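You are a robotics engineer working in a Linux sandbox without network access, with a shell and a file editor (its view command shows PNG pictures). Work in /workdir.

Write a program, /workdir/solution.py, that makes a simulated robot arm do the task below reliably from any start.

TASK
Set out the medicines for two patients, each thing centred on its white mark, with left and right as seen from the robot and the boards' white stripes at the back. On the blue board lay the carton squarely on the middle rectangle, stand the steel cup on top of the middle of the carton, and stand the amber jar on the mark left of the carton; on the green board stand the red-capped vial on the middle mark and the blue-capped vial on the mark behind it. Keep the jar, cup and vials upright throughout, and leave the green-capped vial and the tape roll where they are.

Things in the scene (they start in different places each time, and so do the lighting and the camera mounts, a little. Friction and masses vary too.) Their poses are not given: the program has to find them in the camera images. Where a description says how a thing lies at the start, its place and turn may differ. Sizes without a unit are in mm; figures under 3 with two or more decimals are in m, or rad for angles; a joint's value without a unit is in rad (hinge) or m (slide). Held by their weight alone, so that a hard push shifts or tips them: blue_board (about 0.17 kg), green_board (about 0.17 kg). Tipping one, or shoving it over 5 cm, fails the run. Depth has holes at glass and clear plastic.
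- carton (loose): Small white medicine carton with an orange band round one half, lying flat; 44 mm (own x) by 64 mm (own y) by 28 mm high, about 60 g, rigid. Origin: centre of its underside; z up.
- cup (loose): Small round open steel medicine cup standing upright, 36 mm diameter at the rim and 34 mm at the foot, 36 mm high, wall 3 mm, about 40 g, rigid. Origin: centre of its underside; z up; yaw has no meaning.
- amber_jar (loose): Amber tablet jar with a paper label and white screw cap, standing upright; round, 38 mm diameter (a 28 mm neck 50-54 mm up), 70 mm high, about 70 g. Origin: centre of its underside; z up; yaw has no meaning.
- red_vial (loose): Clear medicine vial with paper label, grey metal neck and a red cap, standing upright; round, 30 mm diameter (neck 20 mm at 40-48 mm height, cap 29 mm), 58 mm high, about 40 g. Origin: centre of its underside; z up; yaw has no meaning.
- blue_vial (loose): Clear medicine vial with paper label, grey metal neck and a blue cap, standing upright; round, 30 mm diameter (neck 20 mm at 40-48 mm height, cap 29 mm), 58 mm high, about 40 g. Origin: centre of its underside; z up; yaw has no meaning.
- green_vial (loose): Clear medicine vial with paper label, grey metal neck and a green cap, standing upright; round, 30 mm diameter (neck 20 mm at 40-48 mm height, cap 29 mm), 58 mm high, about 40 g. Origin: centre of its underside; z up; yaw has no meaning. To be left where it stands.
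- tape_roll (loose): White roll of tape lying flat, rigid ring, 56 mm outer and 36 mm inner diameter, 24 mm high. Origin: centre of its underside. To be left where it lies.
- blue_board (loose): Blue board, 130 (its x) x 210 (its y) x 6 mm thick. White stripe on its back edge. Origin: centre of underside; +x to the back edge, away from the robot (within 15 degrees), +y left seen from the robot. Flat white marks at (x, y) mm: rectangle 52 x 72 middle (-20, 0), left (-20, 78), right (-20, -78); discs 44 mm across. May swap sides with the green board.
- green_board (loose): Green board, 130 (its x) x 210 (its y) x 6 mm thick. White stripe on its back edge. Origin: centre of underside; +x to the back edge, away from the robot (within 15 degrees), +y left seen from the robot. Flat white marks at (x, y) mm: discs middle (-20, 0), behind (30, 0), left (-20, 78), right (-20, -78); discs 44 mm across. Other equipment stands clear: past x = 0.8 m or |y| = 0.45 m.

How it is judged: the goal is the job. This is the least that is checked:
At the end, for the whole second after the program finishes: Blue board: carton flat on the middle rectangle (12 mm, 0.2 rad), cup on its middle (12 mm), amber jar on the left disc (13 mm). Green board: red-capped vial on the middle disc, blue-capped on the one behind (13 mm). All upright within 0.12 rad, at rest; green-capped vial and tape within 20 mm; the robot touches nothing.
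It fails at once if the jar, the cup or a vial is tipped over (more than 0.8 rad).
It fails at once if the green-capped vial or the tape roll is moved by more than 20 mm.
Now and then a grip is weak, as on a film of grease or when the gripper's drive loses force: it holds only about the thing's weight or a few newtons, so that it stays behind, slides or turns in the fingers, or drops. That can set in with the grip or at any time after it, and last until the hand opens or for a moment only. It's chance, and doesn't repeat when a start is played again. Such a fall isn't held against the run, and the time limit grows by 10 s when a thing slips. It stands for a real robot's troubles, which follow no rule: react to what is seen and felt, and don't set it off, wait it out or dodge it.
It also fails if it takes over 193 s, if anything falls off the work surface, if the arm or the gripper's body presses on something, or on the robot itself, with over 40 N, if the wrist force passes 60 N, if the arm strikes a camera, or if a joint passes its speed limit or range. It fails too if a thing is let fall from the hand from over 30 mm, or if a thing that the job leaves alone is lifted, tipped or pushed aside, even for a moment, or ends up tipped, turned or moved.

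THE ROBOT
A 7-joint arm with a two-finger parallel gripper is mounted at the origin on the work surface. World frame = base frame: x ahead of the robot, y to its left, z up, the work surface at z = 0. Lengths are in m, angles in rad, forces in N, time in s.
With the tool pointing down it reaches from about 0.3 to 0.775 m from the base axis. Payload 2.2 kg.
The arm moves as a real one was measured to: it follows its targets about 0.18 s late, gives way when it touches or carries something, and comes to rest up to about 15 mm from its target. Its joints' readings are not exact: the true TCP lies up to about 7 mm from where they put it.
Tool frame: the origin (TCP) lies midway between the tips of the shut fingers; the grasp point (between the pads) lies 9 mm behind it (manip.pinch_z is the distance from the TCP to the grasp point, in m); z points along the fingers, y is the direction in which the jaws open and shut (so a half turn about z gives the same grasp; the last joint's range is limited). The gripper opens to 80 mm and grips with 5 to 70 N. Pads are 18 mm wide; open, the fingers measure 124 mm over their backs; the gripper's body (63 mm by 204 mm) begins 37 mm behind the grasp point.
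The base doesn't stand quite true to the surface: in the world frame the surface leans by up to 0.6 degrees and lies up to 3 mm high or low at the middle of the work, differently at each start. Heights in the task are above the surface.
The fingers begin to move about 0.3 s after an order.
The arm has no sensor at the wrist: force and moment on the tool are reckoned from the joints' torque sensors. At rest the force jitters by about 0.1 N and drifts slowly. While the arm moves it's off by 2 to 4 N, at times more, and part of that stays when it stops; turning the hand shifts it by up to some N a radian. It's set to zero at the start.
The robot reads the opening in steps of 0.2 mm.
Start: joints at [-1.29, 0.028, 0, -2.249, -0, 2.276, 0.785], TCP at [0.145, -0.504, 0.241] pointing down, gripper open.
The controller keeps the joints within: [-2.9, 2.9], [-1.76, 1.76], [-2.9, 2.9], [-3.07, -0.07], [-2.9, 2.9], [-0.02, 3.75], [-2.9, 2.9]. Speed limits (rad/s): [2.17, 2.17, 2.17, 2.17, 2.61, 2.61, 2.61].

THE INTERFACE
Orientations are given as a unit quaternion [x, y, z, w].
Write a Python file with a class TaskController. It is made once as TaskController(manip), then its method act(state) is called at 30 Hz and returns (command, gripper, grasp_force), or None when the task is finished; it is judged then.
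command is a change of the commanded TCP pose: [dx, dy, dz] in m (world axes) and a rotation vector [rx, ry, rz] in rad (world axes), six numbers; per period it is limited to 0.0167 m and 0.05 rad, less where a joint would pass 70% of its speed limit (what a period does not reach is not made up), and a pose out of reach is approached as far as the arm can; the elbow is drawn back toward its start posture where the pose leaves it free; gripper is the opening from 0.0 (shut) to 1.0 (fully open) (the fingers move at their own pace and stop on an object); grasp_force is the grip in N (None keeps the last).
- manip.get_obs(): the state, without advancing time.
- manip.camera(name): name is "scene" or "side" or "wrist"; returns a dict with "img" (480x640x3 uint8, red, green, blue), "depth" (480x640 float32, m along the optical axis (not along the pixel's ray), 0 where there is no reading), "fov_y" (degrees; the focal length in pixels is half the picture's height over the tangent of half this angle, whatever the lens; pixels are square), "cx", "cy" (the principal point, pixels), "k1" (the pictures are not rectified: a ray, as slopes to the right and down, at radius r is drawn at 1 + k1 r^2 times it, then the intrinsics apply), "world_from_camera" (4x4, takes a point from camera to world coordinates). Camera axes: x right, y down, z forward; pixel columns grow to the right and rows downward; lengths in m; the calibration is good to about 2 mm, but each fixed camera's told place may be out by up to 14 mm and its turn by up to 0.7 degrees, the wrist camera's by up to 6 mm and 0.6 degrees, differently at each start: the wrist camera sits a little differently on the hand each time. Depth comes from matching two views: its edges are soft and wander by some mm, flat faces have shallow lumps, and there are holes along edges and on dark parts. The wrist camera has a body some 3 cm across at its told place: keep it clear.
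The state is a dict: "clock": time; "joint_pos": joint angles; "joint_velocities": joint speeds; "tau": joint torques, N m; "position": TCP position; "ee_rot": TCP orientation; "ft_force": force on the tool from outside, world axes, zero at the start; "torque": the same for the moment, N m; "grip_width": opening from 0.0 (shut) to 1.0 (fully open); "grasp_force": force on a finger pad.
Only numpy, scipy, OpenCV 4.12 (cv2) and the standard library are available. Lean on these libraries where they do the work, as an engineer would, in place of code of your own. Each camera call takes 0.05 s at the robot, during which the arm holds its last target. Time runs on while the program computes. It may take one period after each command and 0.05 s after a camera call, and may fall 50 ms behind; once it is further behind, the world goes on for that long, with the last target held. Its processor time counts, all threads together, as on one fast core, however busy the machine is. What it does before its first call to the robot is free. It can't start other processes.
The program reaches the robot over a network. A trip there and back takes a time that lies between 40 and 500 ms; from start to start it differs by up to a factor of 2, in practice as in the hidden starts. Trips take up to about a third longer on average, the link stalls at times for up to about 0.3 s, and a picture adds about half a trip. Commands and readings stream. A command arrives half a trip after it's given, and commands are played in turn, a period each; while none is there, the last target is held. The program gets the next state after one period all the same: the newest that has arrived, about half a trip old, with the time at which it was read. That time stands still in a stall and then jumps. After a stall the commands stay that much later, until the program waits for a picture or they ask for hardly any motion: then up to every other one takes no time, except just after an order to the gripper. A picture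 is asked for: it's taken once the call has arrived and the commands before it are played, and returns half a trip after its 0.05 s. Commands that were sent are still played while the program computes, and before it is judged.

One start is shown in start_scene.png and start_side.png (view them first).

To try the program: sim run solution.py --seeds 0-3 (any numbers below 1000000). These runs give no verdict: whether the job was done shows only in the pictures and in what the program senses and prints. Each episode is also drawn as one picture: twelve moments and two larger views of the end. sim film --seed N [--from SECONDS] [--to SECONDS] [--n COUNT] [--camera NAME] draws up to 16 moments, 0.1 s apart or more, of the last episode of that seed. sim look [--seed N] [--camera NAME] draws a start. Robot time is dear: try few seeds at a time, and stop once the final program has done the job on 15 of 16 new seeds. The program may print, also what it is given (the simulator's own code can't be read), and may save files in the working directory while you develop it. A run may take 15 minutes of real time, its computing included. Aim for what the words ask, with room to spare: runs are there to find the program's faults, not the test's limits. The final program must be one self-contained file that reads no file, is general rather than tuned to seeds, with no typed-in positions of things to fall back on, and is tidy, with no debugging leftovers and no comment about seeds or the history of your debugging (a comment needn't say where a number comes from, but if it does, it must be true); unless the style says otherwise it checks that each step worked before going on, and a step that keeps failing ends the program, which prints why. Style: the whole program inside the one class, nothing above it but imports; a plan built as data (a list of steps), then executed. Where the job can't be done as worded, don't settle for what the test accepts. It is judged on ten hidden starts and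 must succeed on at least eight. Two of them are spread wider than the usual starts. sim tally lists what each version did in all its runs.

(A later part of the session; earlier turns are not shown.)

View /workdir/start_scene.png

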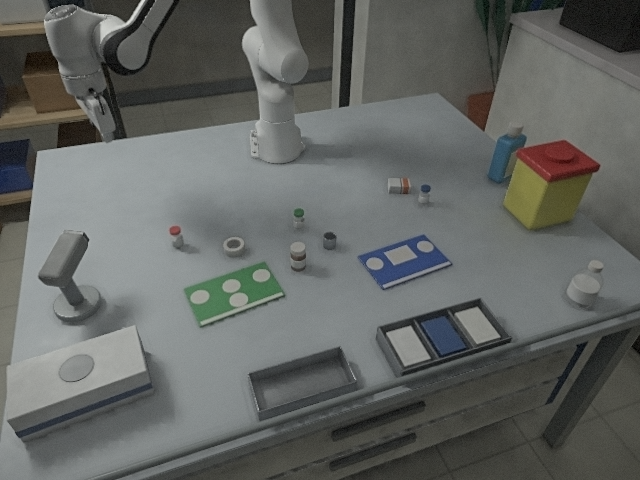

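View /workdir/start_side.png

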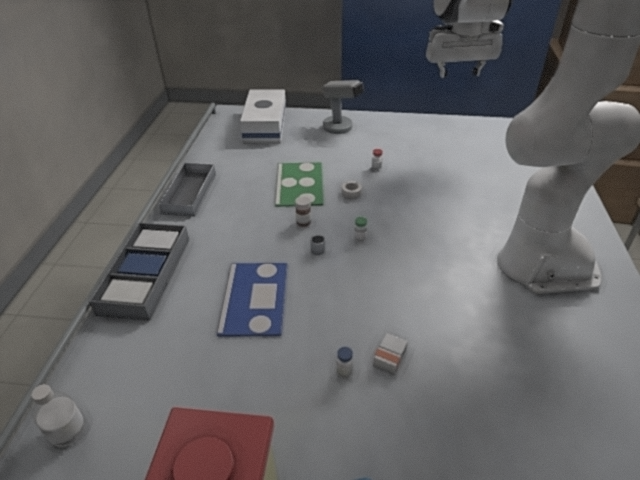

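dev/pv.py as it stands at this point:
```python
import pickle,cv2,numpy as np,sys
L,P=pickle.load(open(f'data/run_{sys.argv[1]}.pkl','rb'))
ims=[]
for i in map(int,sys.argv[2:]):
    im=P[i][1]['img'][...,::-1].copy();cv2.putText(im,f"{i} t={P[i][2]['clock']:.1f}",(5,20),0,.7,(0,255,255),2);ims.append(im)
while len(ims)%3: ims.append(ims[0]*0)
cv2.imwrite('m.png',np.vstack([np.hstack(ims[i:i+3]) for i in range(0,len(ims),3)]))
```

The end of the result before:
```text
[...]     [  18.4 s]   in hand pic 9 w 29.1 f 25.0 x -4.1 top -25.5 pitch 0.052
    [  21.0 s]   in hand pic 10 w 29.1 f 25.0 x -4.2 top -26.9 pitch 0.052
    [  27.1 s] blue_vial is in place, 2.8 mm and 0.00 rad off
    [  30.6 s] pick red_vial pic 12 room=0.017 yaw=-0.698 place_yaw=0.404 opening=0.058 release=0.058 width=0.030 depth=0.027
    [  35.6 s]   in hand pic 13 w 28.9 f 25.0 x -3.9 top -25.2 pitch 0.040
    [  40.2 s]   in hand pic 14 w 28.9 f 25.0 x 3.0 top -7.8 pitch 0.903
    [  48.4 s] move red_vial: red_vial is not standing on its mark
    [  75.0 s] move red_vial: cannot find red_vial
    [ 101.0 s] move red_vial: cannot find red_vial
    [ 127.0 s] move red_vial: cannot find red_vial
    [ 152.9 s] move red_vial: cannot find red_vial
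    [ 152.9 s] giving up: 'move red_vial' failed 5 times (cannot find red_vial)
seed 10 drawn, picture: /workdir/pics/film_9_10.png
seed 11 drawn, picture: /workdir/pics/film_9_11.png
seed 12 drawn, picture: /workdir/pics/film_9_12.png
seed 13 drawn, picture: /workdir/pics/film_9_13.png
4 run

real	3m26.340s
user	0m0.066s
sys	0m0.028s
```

```bash
cd /workdir; ls -la data; python3 dev/pv.py 54314 12 13 14 15 16 17; sim film --seed 12 --from 33.8 --to 38 --n 16 --camera wrist;  sim film --seed 12 --from 37 --to 52 --n 16 --camera side; sim film --seed 13 --from 35.5 --to 48 --n 16 --camera wrist; python3 - <<'E'
import pickle,numpy as np
np.set_printoptions(precision=3,suppress=True,linewidth=200)
L,P=pickle.load(open('data/run_54314.pkl','rb'))
for s,r,o in L[::5]:
    if 33<s['clock']<50: print(round(s['clock'],2),r,s['position'],round(s['grip_width']*80,2),round(s['grasp_force'],1),s['ft_force'].round(0),s['joint_pos'].round(2))
E
```

View /workdir/m.png

```text
total 342376
drwxr-xr-x 2 agent agent     4096 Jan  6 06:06 .
drwxr-xr-x 5 agent agent     4096 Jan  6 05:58 ..
-rw-r--r-- 1 agent agent 37565671 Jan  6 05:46 probe_1039.pkl
-rw-r--r-- 1 agent agent 37565671 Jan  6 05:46 probe_7928.pkl
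-rw-r--r-- 1 agent agent 30162967 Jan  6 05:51 probe_b.pkl
-rw-r--r-- 1 agent agent 67108864 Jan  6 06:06 run_1144.pkl
-rw-r--r-- 1 agent agent 43952543 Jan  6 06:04 run_54314.pkl
-rw-r--r-- 1 agent agent 67108864 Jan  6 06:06 run_78081.pkl
-rw-r--r-- 1 agent agent 67108864 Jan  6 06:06 run_88616.pkl
picture: /workdir/pics/part_0_12.png
picture: /workdir/pics/part_1_12.png
picture: /workdir/pics/part_2_13.png
33.03 [0.426 0.125 0.074 0.698 0.   ] [0.43  0.124 0.045] 28.86 25.0 [-0. -2. -1.] [ 0.22  0.3   0.05 -2.56 -0.09  2.86  0.44]
33.2 [0.426 0.125 0.074 0.698 0.   ] [0.432 0.124 0.06 ] 28.86 25.0 [-0. -3. -1.] [ 0.22  0.26  0.05 -2.56 -0.07  2.81  0.42]
33.37 [0.426 0.125 0.074 0.698 0.   ] [0.432 0.123 0.073] 28.86 25.0 [ 1.  0. -1.] [ 0.22  0.22  0.05 -2.57 -0.06  2.79  0.42]
33.53 [0.426 0.125 0.074 0.698 0.   ] [0.43  0.122 0.076] 28.86 25.0 [ 0. -1. -1.] [ 0.22  0.21  0.05 -2.57 -0.06  2.78  0.41]
34.09 [ 0.427  0.125  0.074  0.696 -0.   ] [0.428 0.122 0.075] 28.86 25.0 [ 2. -0. -1.] [ 0.22  0.21  0.05 -2.58 -0.06  2.78  0.41]
34.27 [ 0.437  0.124  0.074  0.681 -0.001] [0.428 0.122 0.075] 28.86 25.0 [ 2.  0. -1.] [ 0.22  0.21  0.05 -2.58 -0.06  2.78  0.41]
34.43 [ 0.461  0.12   0.074  0.641 -0.002] [0.428 0.122 0.075] 28.86 25.0 [ 0. -1. -2.] [ 0.22  0.21  0.05 -2.58 -0.05  2.78  0.41]
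34.6 [ 0.494  0.11   0.074  0.576 -0.005] [0.438 0.121 0.077] 28.86 25.0 [-1.  0. -1.] [ 0.22  0.22  0.04 -2.55 -0.04  2.77  0.41]
34.76 [ 0.526  0.092  0.074  0.501 -0.008] [0.459 0.117 0.08 ] 28.86 25.0 [-0. -0.  0.] [ 0.22  0.25  0.03 -2.49 -0.03  2.74  0.42]
34.93 [ 0.554  0.067  0.074  0.42  -0.011] [0.492 0.107 0.081] 28.86 25.0 [ 0. -3.  1.] [ 0.22  0.31 -0.   -2.39 -0.02  2.69  0.44]
35.1 [ 0.575  0.038  0.074  0.339 -0.014] [0.524 0.089 0.08 ] 28.86 25.0 [ 1. -1.  0.] [ 0.2   0.36 -0.03 -2.29 -0.    2.65  0.46]
35.27 [ 0.593  0.005  0.074  0.259 -0.017] [0.551 0.063 0.079] 28.86 25.0 [-1. -0. -2.] [ 0.17  0.42 -0.05 -2.2   0.01  2.61  0.47]
35.43 [ 0.607 -0.029  0.074  0.181 -0.02 ] [0.573 0.032 0.078] 28.86 25.0 [ 0. -1. -1.] [ 0.13  0.46 -0.07 -2.12  0.03  2.57  0.49]
35.6 [ 0.62  -0.063  0.074  0.103 -0.023] [ 0.591 -0.001  0.078] 28.86 25.0 [-0. -2. -0.] [ 0.09  0.5  -0.09 -2.05  0.05  2.54  0.5 ]
35.77 [ 0.633 -0.098  0.074  0.026 -0.027] [ 0.604 -0.035  0.078] 28.86 25.0 [-0. -1. -0.] [ 0.05  0.53 -0.1  -1.99  0.06  2.5   0.51]
35.93 [ 0.647 -0.132  0.074 -0.052 -0.03 ] [ 0.617 -0.069  0.078] 28.86 25.0 [-1. -0.  1.] [ 0.    0.57 -0.11 -1.93  0.07  2.47  0.53]
36.1 [ 0.663 -0.161  0.074 -0.125 -0.032] [ 0.629 -0.103  0.079] 28.86 25.0 [-2. -1. -1.] [-0.04  0.61 -0.13 -1.85  0.09  2.43  0.55]
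36.26 [ 0.675 -0.179  0.074 -0.172 -0.034] [ 0.641 -0.135  0.079] 28.86 25.0 [-1.  1. -1.] [-0.08  0.66 -0.13 -1.76  0.1   2.39  0.57]
36.43 [ 0.679 -0.184  0.074 -0.188 -0.035] [ 0.657 -0.164  0.08 ] 28.86 25.0 [-0. -0.  1.] [-0.12  0.72 -0.14 -1.66  0.1   2.34  0.6 ]
36.6 [ 0.68  -0.185  0.074 -0.189 -0.035] [ 0.668 -0.181  0.078] 28.86 25.0 [-1. -1. -1.] [-0.15  0.76 -0.14 -1.58  0.1   2.3   0.63]
36.77 [ 0.68  -0.185  0.074 -0.189 -0.035] [ 0.675 -0.187  0.076] 28.86 25.0 [-1. -1. -2.] [-0.16  0.79 -0.14 -1.53  0.1   2.28  0.64]
36.93 [ 0.68  -0.185  0.074 -0.189 -0.035] [ 0.678 -0.185  0.075] 28.86 25.0 [-0. -1. -1.] [-0.16  0.8  -0.13 -1.52  0.1   2.27  0.65]
37.1 [ 0.68  -0.185  0.074 -0.189 -0.035] [ 0.679 -0.184  0.075] 28.86 25.0 [-2. -1.  1.] [-0.16  0.8  -0.12 -1.51  0.1   2.27  0.65]
37.48 [ 0.68  -0.185  0.074 -0.189 -0.039] [ 0.679 -0.183  0.075] 28.86 25.0 [-1. -2.  1.] [-0.18  0.8  -0.11 -1.51  0.1   2.27  0.66]
37.65 [ 0.678 -0.184  0.072 -0.189 -0.154] [ 0.679 -0.183  0.075] 28.86 25.0 [-1. -2.  1.] [-0.18  0.8  -0.11 -1.51  0.1   2.27  0.66]
37.82 [ 0.675 -0.184  0.069 -0.188 -0.351] [ 0.677 -0.182  0.075] 28.86 25.0 [-2. -2. -0.] [-0.18  0.81 -0.1  -1.5   0.1   2.24  0.66]
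37.98 [ 0.672 -0.183  0.065 -0.187 -0.549] [ 0.669 -0.179  0.077] 28.86 25.0 [-1. -1. -1.] [-0.18  0.86 -0.1  -1.38  0.08  2.05  0.67]
38.15 [ 0.669 -0.182  0.062 -0.186 -0.746] [ 0.662 -0.177  0.075] 28.86 25.0 [ 0. -1.  2.] [-0.19  0.96 -0.1  -1.19  0.07  1.81  0.68]
38.32 [ 0.667 -0.181  0.059 -0.186 -0.861] [ 0.647 -0.175  0.053] 28.86 25.0 [-1. -0.  2.] [-0.2   1.09 -0.1  -1.01  0.06  1.62  0.69]
38.48 [ 0.667 -0.181  0.059 -0.186 -0.865] [ 0.633 -0.173  0.041] 29.1 25.0 [-2. -1.  0.] [-0.21  1.21 -0.09 -0.82  0.05  1.44  0.69]
38.64 [ 0.667 -0.181  0.059 -0.186 -0.865] [ 0.644 -0.174  0.051] 29.1 25.0 [-1. -0. -2.] [-0.22  1.28 -0.08 -0.66  0.03  1.36  0.69]
38.82 [ 0.667 -0.181  0.059 -0.186 -0.865] [ 0.655 -0.176  0.07 ] 29.1 25.0 [-1. -1.  0.] [-0.22  1.31 -0.08 -0.56  0.03  1.32  0.69]
38.98 [ 0.667 -0.181  0.059 -0.186 -0.865] [ 0.655 -0.176  0.076] 29.1 25.0 [-2. -2.  2.] [-0.23  1.36 -0.08 -0.44  0.03  1.25  0.69]
39.15 [ 0.667 -0.181  0.059 -0.186 -0.865] [ 0.654 -0.176  0.07 ] 29.1 25.0 [-1.  1.  1.] [-0.23  1.42 -0.08 -0.36  0.03  1.22  0.69]
39.32 [ 0.667 -0.181  0.059 -0.186 -0.865] [ 0.654 -0.177  0.066] 29.1 25.0 [-1. -2.  1.] [-0.23  1.44 -0.08 -0.33  0.03  1.22  0.69]
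39.48 [ 0.667 -0.181  0.059 -0.186 -0.865] [ 0.655 -0.177  0.066] 29.1 25.0 [-1. -1.  1.] [-0.23  1.44 -0.08 -0.33  0.03  1.22  0.69]
39.65 [ 0.667 -0.181  0.059 -0.186 -0.865] [ 0.653 -0.177  0.067] 29.1 25.0 [-1. -2.  1.] [-0.23  1.44 -0.08 -0.33  0.02  1.21  0.69]
39.82 [ 0.667 -0.181  0.059 -0.186 -0.865] [ 0.623 -0.171  0.068] 29.1 25.0 [-3. -1.  1.] [-0.23  1.44 -0.08 -0.34  0.02  1.09  0.69]
39.98 [ 0.667 -0.181  0.059 -0.186 -0.865] [ 0.608 -0.168  0.059] 29.1 25.0 [-2. -1. -0.] [-0.23  1.44 -0.08 -0.38  0.02  1.06  0.69]
40.15 [ 0.667 -0.181  0.059 -0.186 -0.865] [ 0.603 -0.167  0.056] 29.1 25.0 [-2. -0.  0.] [-0.23  1.44 -0.08 -0.4   0.02  1.06  0.69]
40.32 [ 0.667 -0.181  0.059 -0.186 -0.865] [ 0.602 -0.167  0.059] 29.1 25.0 [-3. -2. -1.] [-0.23  1.43 -0.08 -0.41  0.02  1.05  0.69]
40.48 [ 0.667 -0.181  0.059 -0.186 -0.865] [ 0.601 -0.167  0.061] 29.1 25.0 [-2. -3. -2.] [-0.23  1.42 -0.08 -0.42  0.02  1.05  0.7 ]
40.65 [ 0.667 -0.181  0.059 -0.186 -0.865] [ 0.6   -0.167  0.062] 29.1 25.0 [-3. -1.  0.] [-0.23  1.41 -0.08 -0.44  0.02  1.05  0.7 ]
40.82 [ 0.667 -0.181  0.059 -0.186 -0.865] [ 0.599 -0.167  0.063] 29.1 25.0 [-1.  0. -1.] [-0.23  1.4  -0.07 -0.45  0.01  1.06  0.7 ]
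40.98 [ 0.667 -0.181  0.059 -0.186 -0.865] [ 0.599 -0.167  0.063] 29.1 25.0 [-2.  1. -1.] [-0.23  1.39 -0.07 -0.47  0.01  1.06  0.7 ]
41.15 [ 0.667 -0.181  0.059 -0.186 -0.865] [ 0.598 -0.173  0.063] 29.1 25.0 [-1.  3. -0.] [-0.23  1.39 -0.08 -0.47 -0.01  1.06  0.7 ]
41.32 [ 0.667 -0.181  0.059 -0.186 -0.865] [ 0.582 -0.229  0.07 ] 29.1 25.0 [ 0. -0.  1.] [-0.23  1.39 -0.2  -0.47 -0.06  1.06  0.71]
41.48 [ 0.667 -0.181  0.059 -0.186 -0.865] [ 0.556 -0.305  0.078] 29.1 25.0 [-2. -0.  2.] [-0.23  1.42 -0.41 -0.47 -0.08  1.08  0.71]
41.65 [ 0.667 -0.181  0.059 -0.186 -0.865] [ 0.527 -0.381  0.085] 29.1 25.0 [-2. -1.  2.] [-0.24  1.48 -0.64 -0.47 -0.08  1.14  0.71]
41.82 [ 0.667 -0.181  0.059 -0.186 -0.865] [ 0.503 -0.435  0.087] 29.1 25.0 [-3. -3.  0.] [-0.26  1.53 -0.77 -0.47 -0.08  1.19  0.71]
41.98 [ 0.667 -0.181  0.059 -0.186 -0.865] [ 0.498 -0.445  0.089] 29.1 25.0 [-1. -0.  0.] [-0.27  1.54 -0.8  -0.47 -0.08  1.2   0.71]
42.15 [ 0.667 -0.181  0.059 -0.186 -0.865] [ 0.503 -0.441  0.091] 29.1 25.0 [-5.  1.  0.] [-0.26  1.54 -0.81 -0.47 -0.07  1.2   0.71]
42.32 [ 0.667 -0.181  0.059 -0.186 -0.865] [ 0.506 -0.438  0.093] 29.1 25.0 [-3.  0.  3.] [-0.25  1.54 -0.84 -0.47 -0.04  1.2   0.71]
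42.48 [ 0.667 -0.181  0.059 -0.186 -0.865] [ 0.506 -0.439  0.094] 29.1 25.0 [-3. -0.  3.] [-0.24  1.55 -0.86 -0.47 -0.02  1.2   0.71]
42.65 [ 0.667 -0.181  0.059 -0.186 -0.865] [ 0.505 -0.439  0.094] 29.1 25.0 [-3. -1.  3.] [-0.24  1.55 -0.86 -0.47 -0.02  1.2   0.71]
42.82 [ 0.667 -0.181  0.059 -0.186 -0.865] [ 0.505 -0.439  0.093] 29.1 25.0 [-3. -3.  2.] [-0.24  1.55 -0.86 -0.47 -0.02  1.2   0.71]
42.98 [ 0.667 -0.181  0.059 -0.186 -0.865] [ 0.517 -0.405  0.079] 29.1 25.0 [-4. -4. -0.] [-0.23  1.53 -0.81 -0.47  0.04  1.17  0.7 ]
43.15 [ 0.667 -0.181  0.059 -0.186 -0.865] [ 0.541 -0.347  0.073] 29.1 25.0 [-1. -0. -0.] [-0.19  1.49 -0.7  -0.47  0.07  1.12  0.7 ]
43.31 [ 0.667 -0.181  0.059 -0.186 -0.865] [ 0.552 -0.326  0.078] 29.1 25.0 [ 0. -0.  1.] [-0.18  1.47 -0.66 -0.47  0.07  1.11  0.7 ]
43.48 [ 0.667 -0.181  0.059 -0.186 -0.865] [ 0.551 -0.325  0.076] 29.1 25.0 [ 0. -1.  0.] [-0.2   1.46 -0.6  -0.47  0.05  1.11  0.7 ]
43.65 [ 0.667 -0.181  0.059 -0.186 -0.865] [ 0.548 -0.328  0.075] 29.1 25.0 [-1. -0.  3.] [-0.22  1.45 -0.57 -0.47  0.02  1.11  0.7 ]
43.82 [ 0.667 -0.181  0.059 -0.186 -0.865] [ 0.548 -0.329  0.075] 29.1 25.0 [-0. -0.  2.] [-0.22  1.45 -0.54 -0.47  0.    1.11  0.7 ]
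43.98 [ 0.667 -0.181  0.059 -0.186 -0.865] [ 0.549 -0.328  0.075] 29.1 25.0 [-2. -0.  0.] [-0.23  1.45 -0.52 -0.47 -0.01  1.11  0.7 ]
44.15 [ 0.667 -0.181  0.059 -0.186 -0.865] [ 0.542 -0.352  0.092] 29.1 25.0 [-1.  2. -1.] [-0.23  1.45 -0.56 -0.47 -0.08  1.11  0.7 ]
44.32 [ 0.667 -0.181  0.059 -0.186 -0.865] [ 0.521 -0.409  0.139] 29.1 25.0 [-1.  0. -1.] [-0.24  1.45 -0.71 -0.47 -0.15  1.11  0.7 ]
44.48 [ 0.667 -0.181  0.059 -0.186 -0.865] [ 0.496 -0.469  0.19 ] 29.1 25.0 [-1.  3.  2.] [-0.26  1.46 -0.9  -0.47 -0.17  1.14  0.7 ]
44.65 [ 0.667 -0.181  0.059 -0.186 -0.865] [ 0.464 -0.534  0.243] 29.1 25.0 [-1. -0.  3.] [-0.3   1.51 -1.14 -0.47 -0.17  1.21  0.7 ]
44.82 [ 0.667 -0.181  0.059 -0.186 -0.865] [ 0.432 -0.588  0.292] 29.1 25.0 [0. 1. 2.] [-0.35  1.58 -1.39 -0.47 -0.16  1.29  0.72]
44.98 [ 0.667 -0.181  0.059 -0.186 -0.865] [ 0.396 -0.636  0.342] 29.1 25.0 [ 1.  0. -0.] [-0.44  1.64 -1.63 -0.48 -0.12  1.37  0.78]
45.15 [ 0.667 -0.181  0.059 -0.186 -0.865] [ 0.354 -0.674  0.398] 29.1 25.0 [-0.  2.  3.] [-0.55  1.68 -1.87 -0.47 -0.09  1.43  0.87]
45.32 [ 0.667 -0.181  0.059 -0.186 -0.865] [ 0.308 -0.701  0.452] 29.1 25.0 [3. 4. 2.] [-0.69  1.7  -2.06 -0.44 -0.09  1.47  1.  ]
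45.48 [ 0.667 -0.181  0.059 -0.186 -0.865] [ 0.259 -0.716  0.497] 29.1 25.0 [-0.  2.  1.] [-0.82  1.7  -2.22 -0.41 -0.09  1.48  1.15]
45.65 [ 0.667 -0.181  0.059 -0.186 -0.865] [ 0.212 -0.721  0.538] 29.1 25.0 [ 0.  1. -0.] [-0.94  1.7  -2.36 -0.41 -0.11  1.47  1.3 ]
45.82 [ 0.667 -0.181  0.054 -0.186 -0.865] [ 0.174 -0.729  0.578] 29.1 25.0 [0. 1. 0.] [-1.03  1.68 -2.49 -0.41 -0.08  1.52  1.37]
45.98 [ 0.667 -0.181  0.051 -0.186 -0.865] [ 0.148 -0.737  0.619] 29.1 25.0 [-2.  2.  2.] [-1.09  1.64 -2.55 -0.41 -0.06  1.59  1.4 ]
46.15 [ 0.667 -0.181  0.05  -0.186 -0.865] [ 0.143 -0.738  0.628] 29.1 25.0 [-0.  1.  2.] [-1.09  1.62 -2.53 -0.39 -0.07  1.6   1.41]
46.32 [ 0.667 -0.181  0.05  -0.186 -0.865] [ 0.149 -0.741  0.618] 29.1 25.0 [-0.  3.  2.] [-1.09  1.61 -2.47 -0.37 -0.12  1.6   1.42]
46.48 [ 0.667 -0.181  0.05  -0.186 -0.865] [ 0.151 -0.742  0.612] 29.1 25.0 [-2.  4.  2.] [-1.08  1.6  -2.4  -0.36 -0.2   1.59  1.44]
46.65 [ 0.667 -0.181  0.05  -0.186 -0.865] [ 0.151 -0.743  0.613] 29.1 25.0 [-2.  4.  3.] [-1.07  1.59 -2.33 -0.35 -0.27  1.59  1.45]
46.82 [ 0.667 -0.181  0.05  -0.186 -0.865] [ 0.15  -0.743  0.615] 29.1 25.0 [-2.  3.  1.] [-1.06  1.58 -2.26 -0.35 -0.33  1.58  1.45]
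46.98 [ 0.667 -0.181  0.05  -0.186 -0.865] [ 0.151 -0.743  0.615] 29.1 25.0 [-1.  4.  0.] [-1.05  1.56 -2.2  -0.35 -0.4   1.58  1.46]
47.15 [ 0.667 -0.181  0.05  -0.186 -0.865] [ 0.151 -0.743  0.615] 40.74 0.0 [-2.  4.  0.] [-1.05  1.56 -2.14 -0.34 -0.46  1.58  1.47]
47.32 [ 0.667 -0.181  0.05  -0.186 -0.865] [ 0.151 -0.743  0.615] 56.01 0.0 [-1.  4.  1.] [-1.04  1.54 -2.09 -0.34 -0.51  1.57  1.48]
47.48 [ 0.667 -0.181  0.052 -0.186 -0.845] [ 0.15  -0.743  0.615] 57.95 0.0 [-2.  4.  1.] [-1.04  1.54 -2.04 -0.34 -0.56  1.57  1.48]
47.65 [ 0.667 -0.181  0.064 -0.186 -0.723] [ 0.151 -0.743  0.615] 57.95 0.0 [-0.  3.  2.] [-1.04  1.52 -1.98 -0.33 -0.62  1.56  1.49]
47.82 [ 0.667 -0.181  0.082 -0.186 -0.531] [ 0.153 -0.744  0.617] 57.95 0.0 [-0.  4.  1.] [-1.08  1.5  -1.95 -0.25 -0.67  1.55  1.49]
47.98 [ 0.667 -0.181  0.101 -0.186 -0.334] [ 0.155 -0.759  0.633] 57.95 0.0 [ 5.  7. -0.] [-1.14  1.47 -1.95 -0.18 -0.73  1.64  1.49]
48.15 [ 0.667 -0.181  0.119 -0.186 -0.142] [ 0.162 -0.784  0.659] 57.95 0.0 [16. 14. -1.] [-1.2   1.43 -1.98 -0.15 -0.81  1.82  1.51]
48.32 [ 0.667 -0.181  0.131 -0.186 -0.02 ] [ 0.176 -0.815  0.677] 57.95 0.0 [24. 13. -0.] [-1.21  1.4  -2.05 -0.19 -0.89  2.08  1.57]
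48.48 [ 0.667 -0.181  0.133 -0.186  0.   ] [ 0.183 -0.829  0.691] 57.95 0.0 [27.  7. -1.] [-1.21  1.37 -2.12 -0.23 -0.98  2.24  1.67]
48.65 [ 0.667 -0.181  0.133 -0.186  0.   ] [ 0.179 -0.834  0.697] 57.95 0.0 [30.  6. -0.] [-1.22  1.37 -2.17 -0.26 -1.06  2.3   1.76]
48.82 [ 0.667 -0.181  0.133 -0.186  0.   ] [ 0.175 -0.837  0.69 ] 57.95 0.0 [27.  4. -1.] [-1.22  1.39 -2.16 -0.27 -1.1   2.29  1.8 ]
48.98 [ 0.667 -0.181  0.133 -0.186  0.   ] [ 0.173 -0.839  0.683] 57.95 0.0 [25.  5.  1.] [-1.23  1.39 -2.14 -0.27 -1.13  2.27  1.82]
49.37 [ 0.667 -0.181  0.133 -0.187  0.   ] [ 0.175 -0.837  0.688] 57.95 0.0 [29.  7. -2.] [-1.24  1.37 -2.09 -0.24 -1.19  2.27  1.83]
49.53 [ 0.673 -0.182  0.133 -0.283  0.   ] [ 0.176 -0.835  0.691] 57.95 0.0 [29.  8. -5.] [-1.24  1.36 -2.07 -0.23 -1.2   2.27  1.83]
49.7 [ 0.678 -0.183  0.133 -0.349  0.   ] [ 0.178 -0.833  0.693] 57.95 0.0 [27.  6. -1.] [-1.24  1.36 -2.06 -0.22 -1.22  2.26  1.84]
49.87 [ 0.678 -0.183  0.133 -0.349  0.   ] [ 0.181 -0.83   0.691] 57.95 0.0 [27.  3. -3.] [-1.24  1.38 -2.08 -0.25 -1.27  2.23  1.95]
```

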